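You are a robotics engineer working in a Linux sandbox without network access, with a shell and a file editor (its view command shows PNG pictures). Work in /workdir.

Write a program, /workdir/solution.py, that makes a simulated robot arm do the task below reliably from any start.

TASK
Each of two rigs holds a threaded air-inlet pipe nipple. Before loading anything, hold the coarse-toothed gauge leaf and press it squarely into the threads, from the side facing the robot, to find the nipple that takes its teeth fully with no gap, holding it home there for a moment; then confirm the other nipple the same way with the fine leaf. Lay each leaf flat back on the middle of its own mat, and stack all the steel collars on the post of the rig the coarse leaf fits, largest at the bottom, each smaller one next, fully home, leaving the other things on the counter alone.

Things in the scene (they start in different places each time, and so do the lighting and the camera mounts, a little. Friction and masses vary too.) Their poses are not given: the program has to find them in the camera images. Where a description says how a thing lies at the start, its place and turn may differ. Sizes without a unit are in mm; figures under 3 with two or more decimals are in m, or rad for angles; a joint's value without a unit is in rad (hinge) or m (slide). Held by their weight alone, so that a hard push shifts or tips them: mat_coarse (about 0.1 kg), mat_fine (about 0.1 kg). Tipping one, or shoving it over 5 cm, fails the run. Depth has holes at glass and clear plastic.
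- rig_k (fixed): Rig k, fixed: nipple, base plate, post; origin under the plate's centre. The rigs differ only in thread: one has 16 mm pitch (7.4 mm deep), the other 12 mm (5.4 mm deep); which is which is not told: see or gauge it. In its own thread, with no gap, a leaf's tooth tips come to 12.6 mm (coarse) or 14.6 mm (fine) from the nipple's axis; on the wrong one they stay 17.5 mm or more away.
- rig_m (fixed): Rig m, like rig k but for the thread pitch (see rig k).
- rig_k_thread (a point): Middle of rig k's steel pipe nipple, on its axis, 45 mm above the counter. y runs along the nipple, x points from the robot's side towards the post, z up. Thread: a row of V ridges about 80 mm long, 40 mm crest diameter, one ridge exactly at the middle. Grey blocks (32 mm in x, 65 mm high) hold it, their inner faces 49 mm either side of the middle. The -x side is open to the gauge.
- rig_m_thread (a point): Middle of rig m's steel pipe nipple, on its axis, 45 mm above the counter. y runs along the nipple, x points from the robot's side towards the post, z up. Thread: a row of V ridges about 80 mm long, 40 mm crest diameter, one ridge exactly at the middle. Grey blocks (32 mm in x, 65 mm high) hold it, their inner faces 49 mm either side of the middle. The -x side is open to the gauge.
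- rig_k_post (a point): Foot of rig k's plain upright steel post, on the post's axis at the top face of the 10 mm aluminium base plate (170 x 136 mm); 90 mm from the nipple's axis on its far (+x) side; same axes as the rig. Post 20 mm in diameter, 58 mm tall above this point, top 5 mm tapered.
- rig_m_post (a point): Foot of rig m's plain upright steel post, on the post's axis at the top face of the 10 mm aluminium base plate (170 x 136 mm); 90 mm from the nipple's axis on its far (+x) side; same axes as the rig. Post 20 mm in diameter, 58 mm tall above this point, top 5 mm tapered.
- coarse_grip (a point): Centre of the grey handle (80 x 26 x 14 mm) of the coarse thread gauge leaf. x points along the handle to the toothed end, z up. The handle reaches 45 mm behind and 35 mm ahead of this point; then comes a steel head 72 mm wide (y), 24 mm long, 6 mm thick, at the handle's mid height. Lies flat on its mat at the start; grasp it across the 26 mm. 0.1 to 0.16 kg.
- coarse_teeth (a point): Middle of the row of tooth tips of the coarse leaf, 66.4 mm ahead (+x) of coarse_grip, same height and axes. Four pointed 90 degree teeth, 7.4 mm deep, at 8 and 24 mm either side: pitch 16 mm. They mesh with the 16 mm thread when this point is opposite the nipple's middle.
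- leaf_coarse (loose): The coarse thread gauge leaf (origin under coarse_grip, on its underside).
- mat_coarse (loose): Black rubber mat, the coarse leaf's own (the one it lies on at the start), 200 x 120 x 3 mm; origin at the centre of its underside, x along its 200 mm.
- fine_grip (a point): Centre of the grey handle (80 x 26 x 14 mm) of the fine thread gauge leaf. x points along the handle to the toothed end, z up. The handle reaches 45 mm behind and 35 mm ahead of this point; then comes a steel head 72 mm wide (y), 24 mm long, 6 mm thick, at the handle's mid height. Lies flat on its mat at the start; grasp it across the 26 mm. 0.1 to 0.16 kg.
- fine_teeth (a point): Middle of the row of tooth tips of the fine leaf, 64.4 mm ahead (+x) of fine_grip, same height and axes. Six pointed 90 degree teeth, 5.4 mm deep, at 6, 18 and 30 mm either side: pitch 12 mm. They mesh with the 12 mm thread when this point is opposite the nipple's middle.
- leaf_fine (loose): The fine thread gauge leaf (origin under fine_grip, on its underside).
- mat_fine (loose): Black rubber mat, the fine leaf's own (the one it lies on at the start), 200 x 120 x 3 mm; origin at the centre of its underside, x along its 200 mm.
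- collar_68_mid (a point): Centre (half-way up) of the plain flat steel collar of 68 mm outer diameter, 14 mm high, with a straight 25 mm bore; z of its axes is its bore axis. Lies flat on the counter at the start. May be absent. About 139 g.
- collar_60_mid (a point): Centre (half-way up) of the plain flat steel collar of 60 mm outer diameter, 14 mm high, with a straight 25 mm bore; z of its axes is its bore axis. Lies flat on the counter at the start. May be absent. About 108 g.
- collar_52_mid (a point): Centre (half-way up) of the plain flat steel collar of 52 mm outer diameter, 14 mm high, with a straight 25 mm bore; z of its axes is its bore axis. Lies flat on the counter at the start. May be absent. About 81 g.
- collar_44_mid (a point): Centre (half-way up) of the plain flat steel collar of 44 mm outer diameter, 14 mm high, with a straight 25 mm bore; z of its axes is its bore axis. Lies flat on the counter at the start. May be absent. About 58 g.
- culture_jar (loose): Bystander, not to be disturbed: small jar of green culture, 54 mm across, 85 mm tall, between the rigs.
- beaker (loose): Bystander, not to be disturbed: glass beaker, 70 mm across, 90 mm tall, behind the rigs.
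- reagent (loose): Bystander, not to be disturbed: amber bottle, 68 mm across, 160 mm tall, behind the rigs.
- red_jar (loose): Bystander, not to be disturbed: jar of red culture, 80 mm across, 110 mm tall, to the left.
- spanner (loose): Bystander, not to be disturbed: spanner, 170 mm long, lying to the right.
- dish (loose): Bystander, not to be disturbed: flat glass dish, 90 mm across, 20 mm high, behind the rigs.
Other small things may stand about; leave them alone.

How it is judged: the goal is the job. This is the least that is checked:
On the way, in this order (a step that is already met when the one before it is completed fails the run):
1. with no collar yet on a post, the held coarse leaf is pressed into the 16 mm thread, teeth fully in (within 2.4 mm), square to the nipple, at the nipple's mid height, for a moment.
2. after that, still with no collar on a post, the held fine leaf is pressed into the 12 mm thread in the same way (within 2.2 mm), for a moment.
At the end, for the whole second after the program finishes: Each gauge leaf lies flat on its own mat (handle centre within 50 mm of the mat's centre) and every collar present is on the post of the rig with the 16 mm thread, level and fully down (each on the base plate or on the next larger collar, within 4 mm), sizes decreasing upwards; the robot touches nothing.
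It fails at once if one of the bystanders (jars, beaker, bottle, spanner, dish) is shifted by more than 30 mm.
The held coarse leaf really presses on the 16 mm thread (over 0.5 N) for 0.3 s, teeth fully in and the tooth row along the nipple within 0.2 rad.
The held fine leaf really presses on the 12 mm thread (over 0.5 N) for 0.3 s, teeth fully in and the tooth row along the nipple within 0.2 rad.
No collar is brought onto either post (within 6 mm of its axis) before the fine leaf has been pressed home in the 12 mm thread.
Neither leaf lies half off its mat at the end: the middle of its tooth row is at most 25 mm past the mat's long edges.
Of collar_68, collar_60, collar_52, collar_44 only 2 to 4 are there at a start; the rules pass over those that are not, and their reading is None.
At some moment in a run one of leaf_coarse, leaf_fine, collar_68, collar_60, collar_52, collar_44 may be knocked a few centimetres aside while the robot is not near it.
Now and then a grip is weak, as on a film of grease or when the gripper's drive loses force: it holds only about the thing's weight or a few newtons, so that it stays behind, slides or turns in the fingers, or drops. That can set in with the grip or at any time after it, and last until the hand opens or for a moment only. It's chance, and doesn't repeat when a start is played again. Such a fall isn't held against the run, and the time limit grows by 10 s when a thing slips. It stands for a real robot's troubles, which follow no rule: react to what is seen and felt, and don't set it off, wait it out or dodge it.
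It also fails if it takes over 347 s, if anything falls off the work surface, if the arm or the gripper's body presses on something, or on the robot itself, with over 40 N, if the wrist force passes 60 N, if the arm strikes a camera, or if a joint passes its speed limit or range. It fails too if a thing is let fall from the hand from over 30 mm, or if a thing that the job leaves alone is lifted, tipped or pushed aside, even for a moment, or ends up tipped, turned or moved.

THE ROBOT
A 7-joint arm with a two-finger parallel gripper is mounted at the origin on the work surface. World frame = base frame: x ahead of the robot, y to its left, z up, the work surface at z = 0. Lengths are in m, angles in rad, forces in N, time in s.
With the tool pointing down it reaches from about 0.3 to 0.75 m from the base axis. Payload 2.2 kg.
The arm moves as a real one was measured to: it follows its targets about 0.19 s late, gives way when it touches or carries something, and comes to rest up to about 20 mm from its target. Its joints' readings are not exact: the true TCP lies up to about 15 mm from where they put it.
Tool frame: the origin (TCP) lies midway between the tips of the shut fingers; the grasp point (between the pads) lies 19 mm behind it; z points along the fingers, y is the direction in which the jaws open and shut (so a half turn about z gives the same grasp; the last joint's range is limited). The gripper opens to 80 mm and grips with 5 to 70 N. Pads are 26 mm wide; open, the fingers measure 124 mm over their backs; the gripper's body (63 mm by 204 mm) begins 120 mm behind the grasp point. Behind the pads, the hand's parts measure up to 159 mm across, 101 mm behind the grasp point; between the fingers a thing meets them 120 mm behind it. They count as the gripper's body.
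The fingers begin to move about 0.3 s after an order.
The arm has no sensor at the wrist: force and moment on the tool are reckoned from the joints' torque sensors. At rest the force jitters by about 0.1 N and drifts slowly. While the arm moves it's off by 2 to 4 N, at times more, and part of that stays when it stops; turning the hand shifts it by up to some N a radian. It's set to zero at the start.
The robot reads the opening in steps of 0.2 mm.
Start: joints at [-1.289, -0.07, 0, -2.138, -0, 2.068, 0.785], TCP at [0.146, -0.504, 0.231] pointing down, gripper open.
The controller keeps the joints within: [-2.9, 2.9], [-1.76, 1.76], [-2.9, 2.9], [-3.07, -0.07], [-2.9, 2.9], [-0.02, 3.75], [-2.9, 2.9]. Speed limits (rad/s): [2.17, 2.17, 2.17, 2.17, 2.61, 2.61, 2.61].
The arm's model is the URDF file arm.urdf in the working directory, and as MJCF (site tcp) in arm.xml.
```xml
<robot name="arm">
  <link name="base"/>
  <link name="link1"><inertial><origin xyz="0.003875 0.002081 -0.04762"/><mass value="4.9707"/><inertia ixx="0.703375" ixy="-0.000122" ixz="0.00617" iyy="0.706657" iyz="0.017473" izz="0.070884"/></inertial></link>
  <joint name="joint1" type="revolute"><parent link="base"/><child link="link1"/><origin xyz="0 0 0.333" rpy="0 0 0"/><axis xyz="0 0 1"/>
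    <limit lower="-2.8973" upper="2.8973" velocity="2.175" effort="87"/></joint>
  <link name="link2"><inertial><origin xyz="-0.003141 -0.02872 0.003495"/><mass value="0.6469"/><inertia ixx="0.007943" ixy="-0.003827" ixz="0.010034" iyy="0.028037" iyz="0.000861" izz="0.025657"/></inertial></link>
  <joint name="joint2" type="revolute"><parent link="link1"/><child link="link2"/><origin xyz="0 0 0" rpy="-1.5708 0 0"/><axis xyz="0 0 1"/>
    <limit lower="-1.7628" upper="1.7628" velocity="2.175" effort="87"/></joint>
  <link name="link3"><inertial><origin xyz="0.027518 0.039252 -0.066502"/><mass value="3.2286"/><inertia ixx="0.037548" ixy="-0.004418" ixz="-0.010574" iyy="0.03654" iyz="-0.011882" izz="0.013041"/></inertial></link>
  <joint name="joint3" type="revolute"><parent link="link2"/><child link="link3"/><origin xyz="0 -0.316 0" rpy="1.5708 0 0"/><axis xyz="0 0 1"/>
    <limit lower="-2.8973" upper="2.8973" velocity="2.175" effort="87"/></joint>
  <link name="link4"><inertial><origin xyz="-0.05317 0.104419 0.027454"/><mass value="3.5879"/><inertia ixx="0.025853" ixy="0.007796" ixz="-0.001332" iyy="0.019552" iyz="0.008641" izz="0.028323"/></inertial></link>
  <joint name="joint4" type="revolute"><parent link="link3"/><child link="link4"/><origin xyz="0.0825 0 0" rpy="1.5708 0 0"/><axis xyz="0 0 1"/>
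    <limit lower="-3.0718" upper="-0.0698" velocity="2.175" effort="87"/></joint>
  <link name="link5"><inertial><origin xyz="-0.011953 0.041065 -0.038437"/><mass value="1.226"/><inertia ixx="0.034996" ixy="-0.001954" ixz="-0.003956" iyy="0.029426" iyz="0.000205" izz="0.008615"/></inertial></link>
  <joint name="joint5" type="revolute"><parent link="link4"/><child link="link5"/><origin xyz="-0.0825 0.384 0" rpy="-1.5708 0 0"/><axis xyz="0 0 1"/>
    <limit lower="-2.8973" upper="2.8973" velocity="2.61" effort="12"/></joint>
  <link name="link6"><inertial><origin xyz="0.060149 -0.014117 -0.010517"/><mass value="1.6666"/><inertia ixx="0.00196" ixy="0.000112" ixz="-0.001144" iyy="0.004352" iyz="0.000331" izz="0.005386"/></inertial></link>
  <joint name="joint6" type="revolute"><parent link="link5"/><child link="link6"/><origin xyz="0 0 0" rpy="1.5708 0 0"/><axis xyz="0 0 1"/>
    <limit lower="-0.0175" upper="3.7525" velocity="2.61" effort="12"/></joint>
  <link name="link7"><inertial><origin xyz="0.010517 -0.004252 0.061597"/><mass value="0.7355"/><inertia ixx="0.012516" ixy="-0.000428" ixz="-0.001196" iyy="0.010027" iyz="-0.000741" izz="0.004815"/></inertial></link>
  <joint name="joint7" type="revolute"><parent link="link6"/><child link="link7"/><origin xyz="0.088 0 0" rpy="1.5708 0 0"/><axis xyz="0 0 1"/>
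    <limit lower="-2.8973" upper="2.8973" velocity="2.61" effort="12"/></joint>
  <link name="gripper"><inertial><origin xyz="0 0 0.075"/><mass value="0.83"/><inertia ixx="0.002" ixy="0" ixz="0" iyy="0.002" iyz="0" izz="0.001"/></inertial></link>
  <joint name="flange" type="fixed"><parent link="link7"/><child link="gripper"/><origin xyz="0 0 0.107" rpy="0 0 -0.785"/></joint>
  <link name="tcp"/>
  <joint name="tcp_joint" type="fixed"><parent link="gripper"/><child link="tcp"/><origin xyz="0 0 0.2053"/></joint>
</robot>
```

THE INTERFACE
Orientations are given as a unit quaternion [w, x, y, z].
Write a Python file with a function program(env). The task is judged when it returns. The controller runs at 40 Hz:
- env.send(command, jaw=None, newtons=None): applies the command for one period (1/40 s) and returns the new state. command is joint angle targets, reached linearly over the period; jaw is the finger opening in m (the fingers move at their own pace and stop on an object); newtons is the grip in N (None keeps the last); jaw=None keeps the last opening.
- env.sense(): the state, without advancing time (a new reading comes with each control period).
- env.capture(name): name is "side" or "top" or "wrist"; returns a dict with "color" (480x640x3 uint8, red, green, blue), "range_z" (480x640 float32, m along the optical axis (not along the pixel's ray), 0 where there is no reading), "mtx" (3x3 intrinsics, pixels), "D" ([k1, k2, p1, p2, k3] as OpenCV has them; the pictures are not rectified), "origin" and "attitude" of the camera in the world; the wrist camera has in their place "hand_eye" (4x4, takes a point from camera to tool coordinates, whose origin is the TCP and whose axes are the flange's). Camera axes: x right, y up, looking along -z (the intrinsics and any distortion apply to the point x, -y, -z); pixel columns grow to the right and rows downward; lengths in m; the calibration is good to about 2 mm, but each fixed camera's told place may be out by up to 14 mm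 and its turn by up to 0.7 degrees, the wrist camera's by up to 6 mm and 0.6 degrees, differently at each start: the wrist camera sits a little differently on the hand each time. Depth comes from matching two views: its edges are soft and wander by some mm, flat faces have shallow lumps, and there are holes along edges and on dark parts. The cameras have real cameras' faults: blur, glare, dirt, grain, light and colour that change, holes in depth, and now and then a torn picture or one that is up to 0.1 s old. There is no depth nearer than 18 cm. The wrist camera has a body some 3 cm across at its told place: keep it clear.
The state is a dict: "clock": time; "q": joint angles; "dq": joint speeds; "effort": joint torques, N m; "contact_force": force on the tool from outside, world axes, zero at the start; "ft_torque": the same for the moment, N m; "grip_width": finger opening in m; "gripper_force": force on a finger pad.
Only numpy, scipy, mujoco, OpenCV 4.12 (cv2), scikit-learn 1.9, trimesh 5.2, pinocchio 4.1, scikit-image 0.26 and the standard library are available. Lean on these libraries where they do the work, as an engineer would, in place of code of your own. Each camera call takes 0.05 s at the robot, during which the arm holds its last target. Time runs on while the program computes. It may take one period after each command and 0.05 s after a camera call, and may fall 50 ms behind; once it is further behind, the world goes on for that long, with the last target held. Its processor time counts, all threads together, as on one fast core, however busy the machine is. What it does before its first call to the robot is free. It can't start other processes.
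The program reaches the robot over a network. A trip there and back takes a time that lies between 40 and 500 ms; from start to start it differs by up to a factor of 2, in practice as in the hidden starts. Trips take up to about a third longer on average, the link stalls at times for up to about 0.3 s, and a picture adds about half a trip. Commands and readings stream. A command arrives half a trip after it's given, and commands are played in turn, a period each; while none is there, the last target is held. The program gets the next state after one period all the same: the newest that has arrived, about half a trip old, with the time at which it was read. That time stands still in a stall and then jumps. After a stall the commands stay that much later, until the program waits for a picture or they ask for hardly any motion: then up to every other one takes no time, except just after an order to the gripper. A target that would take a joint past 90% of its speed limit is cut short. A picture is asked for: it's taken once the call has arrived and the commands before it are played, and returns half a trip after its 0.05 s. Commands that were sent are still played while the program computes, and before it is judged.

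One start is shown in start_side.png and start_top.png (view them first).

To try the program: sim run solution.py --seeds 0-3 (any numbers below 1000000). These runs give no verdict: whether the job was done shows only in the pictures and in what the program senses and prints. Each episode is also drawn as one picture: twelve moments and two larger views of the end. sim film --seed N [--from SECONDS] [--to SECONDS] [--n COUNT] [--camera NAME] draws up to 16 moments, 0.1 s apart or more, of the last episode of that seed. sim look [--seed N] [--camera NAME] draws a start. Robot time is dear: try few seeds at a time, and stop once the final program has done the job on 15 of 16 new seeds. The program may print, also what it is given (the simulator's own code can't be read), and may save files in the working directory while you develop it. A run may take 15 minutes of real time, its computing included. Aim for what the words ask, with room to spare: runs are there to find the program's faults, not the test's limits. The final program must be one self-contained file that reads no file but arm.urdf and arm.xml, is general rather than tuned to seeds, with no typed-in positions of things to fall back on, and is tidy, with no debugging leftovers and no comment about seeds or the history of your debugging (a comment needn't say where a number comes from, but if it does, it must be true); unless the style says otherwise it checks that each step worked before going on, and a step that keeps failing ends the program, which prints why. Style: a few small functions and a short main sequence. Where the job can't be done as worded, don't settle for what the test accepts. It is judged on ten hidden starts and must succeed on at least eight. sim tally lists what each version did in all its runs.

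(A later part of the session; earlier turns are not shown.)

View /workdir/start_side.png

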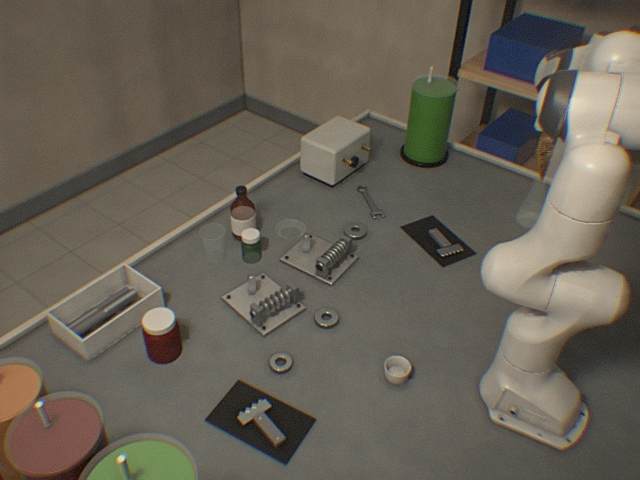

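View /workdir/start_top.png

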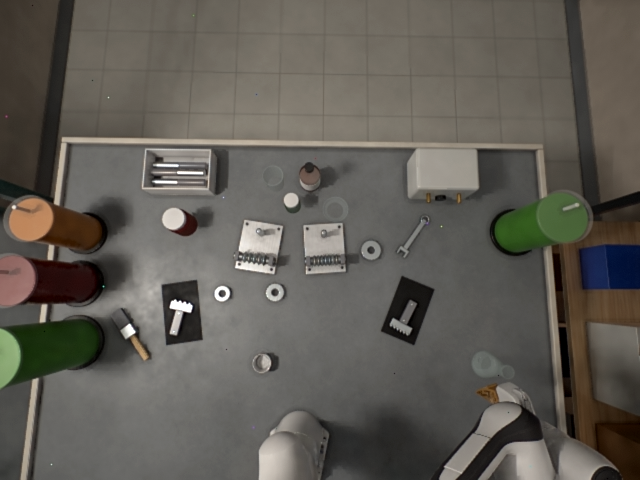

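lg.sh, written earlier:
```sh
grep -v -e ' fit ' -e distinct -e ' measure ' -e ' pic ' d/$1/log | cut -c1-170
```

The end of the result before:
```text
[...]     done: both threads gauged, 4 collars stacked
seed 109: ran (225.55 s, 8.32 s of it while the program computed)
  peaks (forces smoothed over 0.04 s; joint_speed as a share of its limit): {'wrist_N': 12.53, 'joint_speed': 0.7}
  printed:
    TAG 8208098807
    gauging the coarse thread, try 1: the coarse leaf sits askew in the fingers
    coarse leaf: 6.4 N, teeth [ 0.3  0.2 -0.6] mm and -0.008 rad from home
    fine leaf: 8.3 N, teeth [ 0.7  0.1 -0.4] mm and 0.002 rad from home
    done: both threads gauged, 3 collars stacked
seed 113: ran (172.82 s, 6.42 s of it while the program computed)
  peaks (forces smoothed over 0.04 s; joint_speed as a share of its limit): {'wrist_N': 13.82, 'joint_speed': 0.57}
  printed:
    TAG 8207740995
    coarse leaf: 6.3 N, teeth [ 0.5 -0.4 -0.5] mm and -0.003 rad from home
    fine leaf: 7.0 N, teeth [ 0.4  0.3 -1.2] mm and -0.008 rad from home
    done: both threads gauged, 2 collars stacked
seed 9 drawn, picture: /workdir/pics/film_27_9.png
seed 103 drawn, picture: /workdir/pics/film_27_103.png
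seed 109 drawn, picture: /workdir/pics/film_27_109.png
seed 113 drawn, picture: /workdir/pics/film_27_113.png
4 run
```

```bash
cd /workdir && cat solution.py
```

```bash
cd /workdir && for t in 8208544723 8209045663 8208098807 8207740995; do echo "== $t"; bash lg.sh $t | cut -c1-200 | head -80; done; sim tally; ls pics | tail -20
```

```text
"""Gauge two threaded nipples with the matching leaves, then stack the collars on the coarse rig.

Everything is measured in the wrist camera's depth pictures, each levelled against the counter.
The hand leans back so that this camera looks straight down and sees the held part and its
target together, which cancels most of the arm's and the camera mount's errors.
A pose is an array (x, y, z, yaw); the z of a thing is that of its underside.
"""
from collections import deque, namedtuple
from contextlib import contextmanager
from functools import cache, partial

import cv2
import mujoco
import numpy as np
from scipy import ndimage
from scipy.interpolate import CubicSpline
from scipy.optimize import least_squares
from scipy.signal import fftconvolve
from scipy.spatial import cKDTree
from scipy.spatial.transform import Rotation

MM = 1e-3
DT = 1 / 40

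# The parts.
Thread = namedtuple("Thread", "name pitch depth teeth")  # teeth: tips ahead of the handle's centre
COARSE = Thread("coarse", 16 * MM, 7.4 * MM, 66.4 * MM)
FINE = Thread("fine", 12 * MM, 5.4 * MM, 64.4 * MM)
COLLARS = (68 * MM, 60 * MM, 52 * MM, 44 * MM)
THICK = 14 * MM  # of a collar, and of a leaf's handle
HANDLE, HEAD_TOP, BORE, MAT_TOP = 26 * MM, 10 * MM, 25 * MM, 3 * MM
AXIS_Z, CREST, PLATE_TOP, POST_X, POST_TOP = 45 * MM, 20 * MM, 10 * MM, 90 * MM, 68 * MM

# The hand.
LEAN = 0.24  # the wrist camera's tilt on the hand
UPRIGHT_TO_TOOL = np.diag([1.0, -1, -1]) @ Rotation.from_euler("y", LEAN).as_matrix()
OPEN = 80 * MM
GRIP = 40.0  # N
TIP_HEIGHT = 4.5 * MM  # of the TCP over a part's underside; the leaning pads reach 3 mm lower
CARRY = 145 * MM  # clears the rigs and the jars
DOWN = np.array([0.0, 0, -1])
STEER, LEVEL, FREE = np.identity(3), np.diag([1.0, 1, 0]), np.zeros((3, 3))  # correct the hand's place: all, sideways, none
TRIES = 4
CELL = 4 * MM  # of the height maps


class StepFailed(Exception):
    """A check did not pass; the message says which."""


def require(condition, why):
    if not condition:
        raise StepFailed(why)


# ---------------------------------------------------------------- geometry

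def wrap(angle, low=-np.pi):
    return (angle - low) % (2 * np.pi) + low


def turn(yaw):
    return Rotation.from_euler("z", yaw).as_matrix()


def shifted(pose, x=0.0, y=0.0, z=0.0, yaw=0.0):
    """The pose moved along its own axes."""
    return np.r_[pose[:3] + turn(pose[3]) @ (x, y, z), pose[3] + yaw]


def at_height(pose, z):
    return np.r_[pose[:2], z, pose[3]]


def local(pose, points):
    """World points in the axes of a pose."""
    return (points - pose[:3]) @ turn(pose[3])


def relative(pose, other):
    return np.r_[local(pose, other[:3]), wrap(other[3] - pose[3])]


def apart(pose, other):
    return np.linalg.norm(pose[:2] - other[:2])


# Signed distances to the parts' outlines, for points in the part's own axes.

def box(p, x0, x1, half_width):
    return np.maximum(np.maximum(x0 - p[..., 0], p[..., 0] - x1), abs(p[..., 1]) - half_width)


def disc(p, diameter, x=0.0):
    return np.hypot(p[..., 0] - x, p[..., 1]) - diameter / 2


def ring(diameter, p):
    return np.maximum(disc(p, diameter), -disc(p, BORE))


def off_ridge(thread, y):
    return abs((y + thread.pitch / 2) % thread.pitch - thread.pitch / 2)


def handle(p):
    return box(p, -45 * MM, 36 * MM, HANDLE / 2)


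def leaf(thread, p):
    tips = thread.teeth - np.minimum(off_ridge(thread, p[..., 1] - thread.pitch / 2), thread.depth)
    tips = np.where(abs(p[..., 1]) < 36 * MM // thread.pitch * thread.pitch + MM, tips, thread.teeth - thread.depth)
    head = np.maximum(box(p, 35 * MM, 1, 36 * MM), (p[..., 0] - tips) * 0.7)
    return np.minimum(handle(p), head)


def plate(p):
    return box(p, -40 * MM, 130 * MM, 68 * MM)


def post(p):
    return disc(p, 20 * MM, POST_X)


def nipple(thread, p):
    """The thread and the two blocks that hold it; a rig's pose lies under the thread's middle."""
    radius = CREST - np.minimum(off_ridge(thread, p[..., 1]), thread.depth)
    pipe = np.maximum((np.hypot(p[..., 0], p[..., 2] - AXIS_Z) - radius) * 0.7, abs(p[..., 1]) - 40 * MM)
    blocks = np.maximum(box(p, -16 * MM, 16 * MM, 63 * MM), 49 * MM - abs(p[..., 1]))
    return np.minimum(pipe, blocks)


# Outlines: (height at which the picture is cut, heights that shape that silhouette, distance).

def collar_outline(diameter):
    return [(THICK / 2, (THICK / 2, THICK), partial(ring, diameter))]


def leaf_outline(thread, cut=5 * MM):
    return [(cut, (6 * MM, HEAD_TOP), partial(leaf, thread))]


def rig_outline(thread):
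    return [(PLATE_TOP / 2, (PLATE_TOP / 2, PLATE_TOP), plate),
            (32 * MM, np.linspace(33 * MM, 65 * MM, 9), partial(nipple, thread)),
            (40 * MM, np.linspace(40 * MM, 64 * MM, 4), post)]


# Reliefs for searching height maps: each gives heights and the distance to its rim.

@cache
def collar_relief(diameter):
    return lambda p: (THICK * (ring(diameter, p) < 0), disc(p, diameter))


def leaf_relief(p):
    return np.maximum(THICK * (handle(p) < 0), HEAD_TOP * (leaf(FINE, p) < 0)), leaf(FINE, p)


def rig_relief(p):
    tall = (post(p) < 0) | (box(p, -17 * MM, 17 * MM, 66 * MM) < 0)
    return np.maximum(PLATE_TOP * (plate(p) < 0), 26 * MM * tall), plate(p)


def mat_relief(p):
    distance = box(p, -100 * MM, 100 * MM, 60 * MM)
    return MAT_TOP * (distance < 0), distance - 5 * MM


def finger_points(opening, side):
    """Points on one finger's faces, in tool axes."""
    back = np.linspace(0, 120 * MM, 13)
    thick = np.interp(back, (0, 65 * MM, 100 * MM), (3 * MM, 28 * MM, 40 * MM))
    return np.array([(x, side * (opening / 2 + share * t), -b) for b, t in zip(back, thick)
                     for x in (-13 * MM, 0, 13 * MM) for share in (0, 0.5, 1)])


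# ---------------------------------------------------------------- seeing

def fill_holes(image, known):
    """The image with unknown pixels copied from the nearest known one, and the distance to it."""
    gap, nearest = ndimage.distance_transform_edt(~known, return_indices=True)
    return image[tuple(nearest)], gap


class Camera:
    """The wrist camera's rays and place in tool axes."""

    def __init__(self, picture):
        self.matrix, self.distortion = picture["mtx"], picture["D"]
        self.axes, self.place = picture["hand_eye"][:3, :3] * (1, -1, -1), picture["hand_eye"][:3, 3].copy()
        pixels = np.float32(np.mgrid[:480, :640][::-1].reshape(2, -1).T)
        flat = cv2.undistortPoints(pixels[:, None], self.matrix, self.distortion).reshape(480, 640, 2)
        self.rays = np.float32(np.dstack([flat, np.ones((480, 640))]) @ self.axes.T)

    def pixels(self, points):
        seen = (points - self.place) @ self.axes
        return cv2.projectPoints(seen, np.zeros(3), np.zeros(3), self.matrix, self.distortion)[0][:, 0]

    def fingers(self, opening):
        """Mask of the pixels that the fingers cover or blur."""
        mask = np.zeros((480, 640), np.uint8)
        for side in (-1, 1):
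            cv2.fillConvexPoly(mask, cv2.convexHull(np.int32(self.pixels(finger_points(opening, side)))), 1)
        return cv2.dilate(mask, np.ones((19, 19))) > 0

    def place_from_fingertips(self, picture, opening):
        """Where the camera must be to see the orange fingers' front corners where it does."""
        colour = cv2.GaussianBlur(picture["color"], (0, 0), 0.8) + np.float32(4)
        orange = colour[..., 0] > 1.5 * colour[..., 2]
        near = ndimage.binary_opening(picture["range_z"] < 0.25, iterations=2)
        labels, _ = ndimage.label(ndimage.binary_closing(orange & ndimage.binary_dilation(near, iterations=4)))
        corners = np.array([(12.5 * MM, side * (opening / 2 + MM), 0) for side in (-1, 1)])
        rays = []
        for half in (slice(0, 290), slice(290, 640)):
            rows, columns = np.nonzero(labels == np.bincount(labels[:, half].ravel(), minlength=2)[1:].argmax() + 1)
            if not rows.size:
                return np.full(3, np.nan)
            rays.append(self.rays[rows.min(), columns[rows <= rows.min() + 2]].mean(axis=0))
        depths = np.linalg.lstsq(np.c_[-rays[0], rays[1]], corners[1] - corners[0], rcond=None)[0]
        return (corners - depths[:, None] * rays).mean(axis=0)


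def counter_plane(points):
    """Slopes and offset of the counter: the tilt of the largest flat face, at the lowest wide level."""
    points = points[abs(points[:, 2]) < 35 * MM]
    require(len(points) > 300, "the counter is not in view")
    basis, z = np.c_[points[:, :2], np.ones(len(points))], points[:, 2]
    triples = np.random.default_rng(0).integers(len(z), size=(200, 3))
    planes = (np.linalg.pinv(basis[triples]) @ z[triples, None])[..., 0]
    plane = planes[(abs(basis @ planes.T - z[:, None]) < 0.8 * MM).sum(axis=0).argmax()]
    plane[2] += np.percentile(z - basis @ plane, 6) + 0.5 * MM
    for _ in range(4):
        flat = abs(z - basis @ plane) < 1.3 * MM
        require(flat.sum() > 100, "the counter does not look flat")
        plane = np.linalg.lstsq(basis[flat], z[flat], rcond=None)[0]
    return plane


class View:
    """One depth picture in world axes, corrected about the TCP so that the counter is z = 0."""

    def __init__(self, camera, picture, tcp, axes, opening):
        depth, gap = fill_holes(picture["range_z"], picture["range_z"] > 0)
        fingers = camera.fingers(opening)
        self.known = (gap < 5) & ~fingers
        in_tool = camera.place + camera.rays * cv2.medianBlur(depth, 5)[..., None]
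        plane = counter_plane(in_tool[::7, ::7][self.known[::7, ::7]] @ axes.T + tcp)
        self.tilt = Rotation.from_rotvec([-plane[1], plane[0], 0]).as_matrix()
        self.rise = plane @ (tcp[0], tcp[1], 1)
        tcp, axes = tcp - (0, 0, self.rise), self.tilt @ axes
        self.hand = hand_pose(tcp, axes)
        self.origin = tcp + axes @ camera.place
        self.points = np.float32(in_tool @ axes.T + tcp)

    def edge(self, cut, levels):
        """Where the rays through the outline of all that is higher than `cut` pass the levels."""
        high = self.points[..., 2] > cut
        border = (ndimage.binary_dilation(high) != ndimage.binary_erosion(high)) & self.known
        border &= ndimage.binary_erosion(self.known, iterations=2)
        rays = self.points[border] - self.origin
        return self.origin + rays * ((levels[:, None] - self.origin[2]) / rays[:, 2])[..., None]

    def surface(self, pose, inside):
        """The points, in the pose's axes, that satisfy `inside`."""
        points = local(pose, self.points[::2, ::2][self.known[::2, ::2]])
        return points[inside(points)]

    def fit(self, outline, guess):
        """The pose near `guess` that matches an outline, and the length of edge that agrees with it."""
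        edges = [(self.edge(guess[2] + cut, guess[2] + np.array(levels)), distance) for cut, levels, distance in outline]

        def misses(planar, edges):
            pose = np.r_[planar[:2], guess[2], planar[2]]
            return [distance(local(pose, points)).min(axis=0) for points, distance in edges]

        planar = guess[[0, 1, 3]]
        for reach in (9 * MM, 4 * MM):
            close = [(points[:, abs(miss) < reach][:, ::3], distance)
                     for (points, distance), miss in zip(edges, misses(planar, edges))]
            if sum(points.shape[1] for points, _ in close) < 20:
                return guess, 0.0
            planar = least_squares(lambda p: np.r_[*misses(p, close), 2 * MM * (p[2] - guess[3])],  # pins a ring's yaw
                                   planar, loss="cauchy", f_scale=reach / 4, x_scale=(1, 1, 20), max_nfev=15).x
        agreeing = np.exp(-0.5 * (np.concatenate(misses(planar, edges)) / MM) ** 2).sum()
        pixel = (self.origin[2] - guess[2]) / 606
        return np.r_[planar[:2], guess[2], planar[2]], agreeing * pixel / 2


def hand_pose(tcp, axes):
    upright = axes @ UPRIGHT_TO_TOOL.T
    return np.r_[tcp, np.arctan2(upright[1, 0], upright[0, 0])]


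class HeightMap:
    """A view's heights on a level grid."""

    def __init__(self, view):
        cloud = view.points[::2, ::2][view.known[::2, ::2]]
        index = np.int64((cloud[:, :2] - cloud[:, :2].min(axis=0)) / CELL + 0.5).T
        shape = index.max(axis=1) + 1
        flat = np.ravel_multi_index(index, shape)
        count, total = (np.bincount(flat, weights, shape.prod()).reshape(shape) for weights in (None, cloud[:, 2]))
        self.heights, self.gap = fill_holes(np.float32(total / np.maximum(count, 1)), count > 0)
        self.xy = cloud[:, :2].min(axis=0) + CELL * np.moveaxis(np.indices(shape), 0, -1)

    def search(self, relief, turns, ceiling=26 * MM):
        """Places that look like a relief at one of the turns, as (correlation, pose) pairs."""
        weights, patterns = templates(relief, turns)
        heights = np.pad(np.clip(self.heights, 0, ceiling) / np.float32(MM), weights.shape[1] // 2, "edge")[None]
        correlate = partial(fftconvolve, mode="valid", axes=(1, 2))
        variance = correlate(heights ** 2, weights) - correlate(heights, weights) ** 2
        scores = correlate(heights, patterns) / np.sqrt(np.maximum(variance, 1))
        best, which = scores.max(axis=0) * (self.gap < 4), scores.argmax(axis=0)
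        peaks = np.argwhere((best == ndimage.maximum_filter(best, 11)) & (best > 0.5))
        return [(best[i, j], np.r_[self.xy[i, j], 0, turns[which[i, j]]]) for i, j in peaks]


@cache
def templates(relief, turns):
    """Per turn, flipped for convolving: averaging weights over a relief and its rim, and its unit pattern."""
    grid = -CELL * np.moveaxis(np.mgrid[-45:46, -45:46, :1][..., 0], 0, -1)
    height, distance = relief(np.array([grid @ turn(yaw) for yaw in turns]))
    inside = distance < 7 * MM
    weights = inside / inside.sum(axis=(1, 2), keepdims=True)
    height = height - (weights * height).sum(axis=(1, 2), keepdims=True)
    patterns = weights * height / np.sqrt((weights * height ** 2).sum(axis=(1, 2), keepdims=True))
    spare = np.flatnonzero(inside.any(axis=(0, 1)) | inside.any(axis=(0, 2)))
    spare = min(spare[0], 90 - spare[-1])
    return [np.float32(kernel[:, spare:91 - spare, spare:91 - spare]) for kernel in (weights, patterns)]


# ---------------------------------------------------------------- moving

class Kinematics:
    def __init__(self):
        self.model = mujoco.MjModel.from_xml_path("arm.xml")
        self.data = mujoco.MjData(self.model)
        self.low, self.high = self.model.jnt_range.T + [[0.12], [-0.12]]

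    def tool(self, joints):
        self.data.qpos[:] = joints
        mujoco.mj_kinematics(self.model, self.data)
        return self.data.site_xpos[0].copy(), self.data.site_xmat[0].reshape(3, 3).copy()

    def jacobian(self, joints):
        self.tool(joints)
        mujoco.mj_comPos(self.model, self.data)
        jacobian = np.zeros((6, 7))
        mujoco.mj_jacSite(self.model, self.data, jacobian[:3], jacobian[3:], 0)
        return jacobian

    def miss(self, joints, tcp, axes):
        """The shift and turn that would take the tool from these joints to a place and axes."""
< truncated lines 355-652 >
...                      for distance in (partial(ring, COLLARS[-1]), partial(disc, diameter=BORE)))
            if abs(top - bore - THICK) < 5 * MM and bore < PLATE_TOP + 6 * MM:
                fits = [view.fit(collar_outline(size), at_height(pose, top - THICK)) for size in COLLARS]
                best = np.argmax([agreement / (size + BORE) for (_, agreement), size in zip(fits, COLLARS)])
                collars.setdefault(COLLARS[best], fits[best][0])
        return collars


def overview(robot, pose, relief, turns, height=0.2):
    """Look down on a thing last seen at a pose; returns the view and where the thing is now."""
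    robot.travel(shifted(np.r_[pose[:2], height, bearing(pose)], x=-55 * MM))
    view = robot.look()
    found = distinct([entry for entry in HeightMap(view).search(relief, turns) if apart(entry[1], pose) < 0.1], 0)
    require(found and found[0][0] > 0.65, "a thing is no longer where it was seen")
    return view, at_height(found[0][1], pose[2])


def tell_apart(robot, name, poses, relief, turns, outline):
    """Which of two things is coarse and which fine, from a close look at each: {thread: (index, pose)}."""
    told = {}
    for index in sorted((0, 1), key=lambda index: apart(poses[index], robot.goal)):
        view, pose = overview(robot, poses[index], relief, turns, CARRY)
        fits = {thread: view.fit(outline(thread), pose) for thread in (COARSE, FINE)}
        thread = max(fits, key=lambda thread: fits[thread][1])
        told[thread] = index, fits[thread][0]
    require(len(told) == 2, f"the two {name} look alike")
    return told


class Scene:
    """Where the rigs, mats and leaves are, by thread, and the loose collars, by diameter."""

    def __init__(self, robot):
        survey = Survey(robot)
        leaves = survey.leaves()
        mats, rigs = survey.mats(leaves), survey.rigs()
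        self.collars = survey.collars()
        self.rigs = {thread: pose for thread, (_, pose) in
                     tell_apart(robot, "rigs", rigs, rig_relief, RIG_TURNS, rig_outline).items()}
        told = tell_apart(robot, "leaves", leaves, leaf_relief, LEAF_TURNS, leaf_outline)
        self.tall = survey.tall_things()
        self.tall[:, :2] += np.mean([pose[:2] for pose in self.rigs.values()], axis=0) - np.mean(rigs, axis=0)[:2]
        self.leaves = {thread: pose for thread, (_, pose) in told.items()}
        self.mats = {thread: mats[index] for thread, (index, _) in told.items()}

    def refresh(self, robot):
        """Find the loose things again; of the leaves, at most one has moved far."""
        survey = Survey(robot)
        self.collars = survey.collars()
        found = survey.leaves()
        order = min((found, found[::-1]), key=lambda pair: min(map(apart, pair, self.leaves.values())))
        self.leaves = dict(zip(self.leaves, order))


# ---------------------------------------------------------------- handling

def clearance(obstacles, hand, opening, load=np.zeros((0, 3))):
    """How far the fingers, and points of a load in the hand's axes, stay from the obstacles, up to 20 mm."""
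    fingers = np.vstack([finger_points(opening, side) for side in (-1, 1)]) @ UPRIGHT_TO_TOOL.T
    points = np.vstack([fingers, load]) @ turn(hand[3]).T + hand[:3]
    return min(obstacles.query(points, distance_upper_bound=20 * MM)[0].min(), 20 * MM)


def columns(tops, floor):
    """A search tree of points filling the space under some tops."""
    return cKDTree(np.vstack([np.c_[tops[tops[:, 2] > z, :2], np.full((tops[:, 2] > z).sum(), z)]
                              for z in np.arange(floor, 0.17, 5 * MM)]))


def choose_grasp(view, tall, part, pose, opening):
    """The hand's pose in the part's axes: the handiest one that leaves the fingers room."""
    if part.face_x:  # a leaf is taken with the camera over its teeth, near its centre of mass
        options = [(abs(x - 8 * MM) / 4, (x, 0, TIP_HEIGHT, 0)) for x in np.arange(-8, 17, 4) * MM]
    else:
        options = [(2 * MM * abs(yaw), (0, 0, TIP_HEIGHT, bearing(pose) + yaw - pose[3])) for yaw in np.arange(-1.6, 2.5, 0.2)]
    heights = HeightMap(view)
    tops = np.vstack([np.dstack([heights.xy, heights.heights])[heights.gap < 2], tall])
    obstacles = columns(tops[part.relief(local(pose, tops))[1] > 5 * MM], pose[2] + 4 * MM)
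    return np.array(max(options, key=lambda option: clearance(obstacles, shifted(pose, *option[1]), opening) - option[0])[1])


def choose_entry(tall, thread, rig, held):
    """How far before the thread, and how far aside, a held leaf has room to come down."""
    obstacles = columns(tall[plate(local(rig, tall)) > 18 * MM], 25 * MM)
    grid = np.mgrid[-45:67:4, -36:37:4, 7:8].reshape(3, -1).T * MM
    load = grid[leaf(thread, grid) <= 0] @ turn(held[3]).T + held[:3]

    def room(back, aside):
        return clearance(obstacles, holding(held, at_thread(rig, thread, back, aside)), HANDLE, load)

    options = [(thread.depth + gap, aside) for gap in np.array((20, 12, 5)) * MM for aside in np.arange(-30, 31, 10) * MM]
    return max(options, key=lambda option: room(*option) + room(option[0], 0) + (option[0] - abs(option[1])) / 20)


def at_thread(rig, thread, back=0.0, aside=0.0):
    """A leaf's pose when home in the thread, or drawn back and aside from there."""
    return shifted(rig, thread.depth - CREST - thread.teeth - back, aside, AXIS_Z - THICK / 2)


def in_hand(view, part, expected):
    """The held part's pose in the hand's axes; it must still sit about as expected."""
    pose, slopes = measure(view, part, shifted(view.hand, *expected))
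    held = relative(view.hand, pose)
    require(np.hypot(*slopes) < 0.1 and abs(held[2] - expected[2]) < 4 * MM and apart(held, expected) < 7 * MM,
            f"the {part.name} sits askew in the fingers")
    return held


def holding(held, pose):
    """The hand's pose that brings a held part to a pose."""
    return shifted(pose, *relative(held, np.zeros(4)))


def pick_up(robot, scene, part, last_seen):
    """Grasp a part and lift it a little; returns its pose in the hand's axes."""
    robot.jaw, opening = OPEN, min(part.width + 18 * MM, OPEN)
    view, pose = overview(robot, last_seen, part.relief, part.turns)
    pose, _ = measure(view, part, pose)
    grasp = choose_grasp(view, scene.tall, part, pose, opening)
    robot.jaw = opening
    robot.travel(shifted(shifted(pose, *grasp), z=38 * MM))
    view = robot.look()
    pose, slopes = measure(view, part, pose)
    hand = shifted(shifted(pose, *grasp), z=slopes[0] * (grasp[0] - part.face_x))
    robot.move(shifted(hand, z=20 * MM), 0.04, STEER)
    robot.settle(2.5 * MM, 0.03)
    robot.move(hand, 0.025, STEER)
    robot.settle(1.5 * MM, 0.03, patience=2.0)
    robot.parking = robot.first_grasps.setdefault(part.name, hand)
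    width = robot.set_jaw(part.width - 18 * MM)
    robot.held_width = width if width > robot.jaw + 3 * MM else None
    require(-10 * MM < width - part.width < 2 * MM, f"the fingers did not close on the {part.name}")
    held = relative(robot.hand, pose) * (1, 0, 1, 0) - (0, 0, 0, grasp[3])  # the jaws centre and square it
    overhung = len(view.surface(pose, lambda p: (part.face(p) < 10 * MM) & (p[:, 2] > 22 * MM))) > 20
    robot.move(shifted(hand, x=-25 * MM * bool(part.face_x and overhung), z=25 * MM), 0.06, LEVEL)
    return in_hand(robot.look(), part, held)


def let_go(robot):
    """Take the pressure off a part that has been set down, open the fingers and rise."""
    robot.move(at_height(robot.goal, robot.hand[2] - MM), 0.04, FREE)
    robot.set_jaw(robot.state["grip_width"] + 12 * MM)
    robot.move(shifted(robot.goal, z=20 * MM), 0.06, LEVEL)
    robot.move(at_height(robot.goal, CARRY), 0.15, LEVEL)


def set_down(robot, hand):
    """Lower the held part until it rests, the hand being expected at a pose then, and let go."""
    robot.travel(shifted(hand, z=18 * MM))
    robot.hold(0.3)
    require(robot.push(DOWN, 45 * MM, LEVEL, 6.0), "the part meets nothing to rest on")
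    let_go(robot)


def lay_on_mat(robot, scene, thread, held):
    part, mat = leaf_part(thread), scene.mats[thread]
    set_down(robot, holding(held, shifted(mat, x=-5 * MM)))
    scene.leaves[thread], slopes = measure(robot.look(), part, shifted(mat, x=-5 * MM))
    require(np.hypot(*slopes) < 0.1 and on_mat(scene, thread), f"the {part.name} does not lie flat on the middle of its mat")


def on_mat(scene, thread):
    """Whether a leaf's handle is near its mat's centre and its teeth are over the mat."""
    pose, mat = scene.leaves[thread], scene.mats[thread]
    return apart(pose, mat) < 30 * MM and abs(local(mat, shifted(pose, x=thread.teeth)[:3])[1]) < 55 * MM


def press_home(robot, scene, thread, held):
    """Press the held leaf into its rig's thread and check that it is fully in; returns its pose in the hand."""
    part = leaf_part(thread)._replace(outline=leaf_outline(thread, cut=-8 * MM))  # half-way down to the plate
    rig = scene.rigs[thread]
    back, aside = choose_entry(scene.tall, thread, rig, held)
    robot.travel(shifted(holding(held, at_thread(rig, thread, back, aside)), z=60 * MM))
    way_out = [robot.goal]
    try:
        for waypoint, within in (((back, aside), 3 * MM), ((min(back, 18 * MM), 0), 1.5 * MM)):
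            view = robot.look()
            rig, held = measure_rig(view, thread, rig), in_hand(view, part, held)
            robot.move(holding(held, at_thread(rig, thread, *waypoint)), 0.03, STEER)
            robot.settle(within, 0.015)
            way_out.append(robot.goal)
        ahead, free = turn(rig[3])[:, 0], robot.force
        robot.move(holding(held, at_thread(rig, thread)), 0.01, STEER)
        with robot.bearing_on(ahead, free):
            view = robot.look()
            pressure = (free - robot.force) @ ahead
        rig, pose = measure_rig(view, thread, rig), measure(view, part, shifted(view.hand, *held))[0]
        off = relative(shifted(at_thread(rig, thread), x=thread.teeth), shifted(pose, x=thread.teeth))
        print(f"{part.name}: {pressure:.1f} N, teeth {np.round(off[:3] / MM, 1)} mm and {off[3]:.3f} rad from home")
        require(pressure > 3 and off[0] > -1.2 * MM and abs(off[1]) < 2 * MM and abs(off[2]) < 3 * MM
                and abs(off[3]) < 0.08, f"the {part.name} does not sit home in the thread")
        return relative(view.hand, pose)
    finally:
        for pose in reversed(way_out):
            robot.move(pose, 0.05, STEER)


def thread_onto_post(robot, part, rig, held, seat):
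    """Slide the held collar down the post until it rests at the height `seat`, and let go."""
    held = held * (1, 1, 1, 0)
    robot.travel(holding(held, shifted(rig, x=POST_X, z=POST_TOP + 22 * MM)))
    for above in (10 * MM, 4 * MM):
        view = robot.look()
        rig, held = measure_rig(view, COARSE, rig), in_hand(view, part, held)
        robot.move(holding(held, shifted(rig, x=POST_X, z=POST_TOP + above)), 0.03, STEER)
        robot.settle(MM if above < 5 * MM else 2 * MM)
    robot.push(DOWN, 18 * MM, LEVEL)
    robot.push(DOWN, POST_TOP - seat + 10 * MM, FREE)
    robot.hold(0.3)
    require(abs(robot.hand[2] + held[2] - seat) < 5 * MM, f"the {part.name} stops short on the post")
    let_go(robot)


def check_stack(robot, rig, sizes):
    """Check that the post's top collar is the last of these, as high as they should stand."""
    part, expected = collar_part(sizes[-1]), shifted(rig, x=POST_X, z=PLATE_TOP + THICK * (len(sizes) - 1))
    robot.jaw = OPEN
    robot.travel(at_height(shifted(expected, x=-30 * MM), CARRY))
    pose, slopes = measure(robot.look(), part, expected, 6 * MM)
    require(abs(pose[2] - expected[2]) < 3 * MM and apart(pose, expected) < 8 * MM and np.hypot(*slopes) < 0.1,
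            f"the {part.name} is not fully down on the post")


# ---------------------------------------------------------------- the job

def gauge(robot, scene, thread, done):
    """Press a leaf home unless that is done already, and lay it on its mat."""
    held = pick_up(robot, scene, leaf_part(thread), scene.leaves[thread])
    if thread not in done:
        held = press_home(robot, scene, thread, held)
        done.add(thread)
    lay_on_mat(robot, scene, thread, held)


def stack(robot, scene, sizes):
    """Put the last of these collars on the others. After a slip it may be there already."""
    part, rig = collar_part(sizes[-1]), scene.rigs[COARSE]
    if sizes[-1] in scene.collars:
        held = pick_up(robot, scene, part, scene.collars[sizes[-1]])
        thread_onto_post(robot, part, rig, held, PLATE_TOP + THICK * (len(sizes) - 1))
    check_stack(robot, rig, sizes)


def count_collars(robot, scene):
    """The collars' diameters, largest first, once two looks round agree on them."""
    before = set(scene.collars)
    scene.refresh(robot)
    require(len(before) >= 2 and before == set(scene.collars), "the collars seen differ between two looks")
    return sorted(before, reverse=True)


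def empty_hand(robot):
    """Put anything still held back where it was first picked up, and lift the hand clear."""
    robot.trim = np.zeros(7)
    try:
        if robot.held_width:
            set_down(robot, robot.parking)
    except StepFailed as why:
        print(f"putting the part back: {why}")
        require(not robot.held_width, "the held part cannot be put down")
    robot.hold(0.8)
    robot.move(at_height(robot.goal, max(robot.goal[2], CARRY)), 0.12)


def persist(robot, scene, name, step):
    """Run a step; when it fails, empty the hand, look round again and try anew."""
    for attempt in range(TRIES):
        try:
            if attempt and scene:
                scene.refresh(robot)
            return step()
        except StepFailed as why:
            print(f"{name}, try {attempt + 1}: {why}")
            empty_hand(robot)
    raise StepFailed(f"{name} failed {TRIES} times")


def program(env):
    robot, gauged = Robot(env), set()
    try:
        robot.move(at_height(robot.goal, 0.36))
        scene = persist(robot, None, "finding the parts", lambda: Scene(robot))
        for thread in (COARSE, FINE):
            persist(robot, scene, f"gauging the {thread.name} thread", lambda: gauge(robot, scene, thread, gauged))
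        sizes = persist(robot, None, "counting the collars", lambda: count_collars(robot, scene))
        for count in range(1, len(sizes) + 1):
            persist(robot, scene, f"stacking collar {count}", lambda: stack(robot, scene, sizes[:count]))
        persist(robot, None, "the last look round", lambda: scene.refresh(robot))
        for thread in (COARSE, FINE):
            if not on_mat(scene, thread):
                persist(robot, scene, f"laying back the {thread.name} leaf", lambda: gauge(robot, scene, thread, gauged))
        require(not scene.collars, "a collar still lies on the counter")
        print(f"done: both threads gauged, {len(sizes)} collars stacked")
    except StepFailed as why:
        print(f"stopped: {why}")
```

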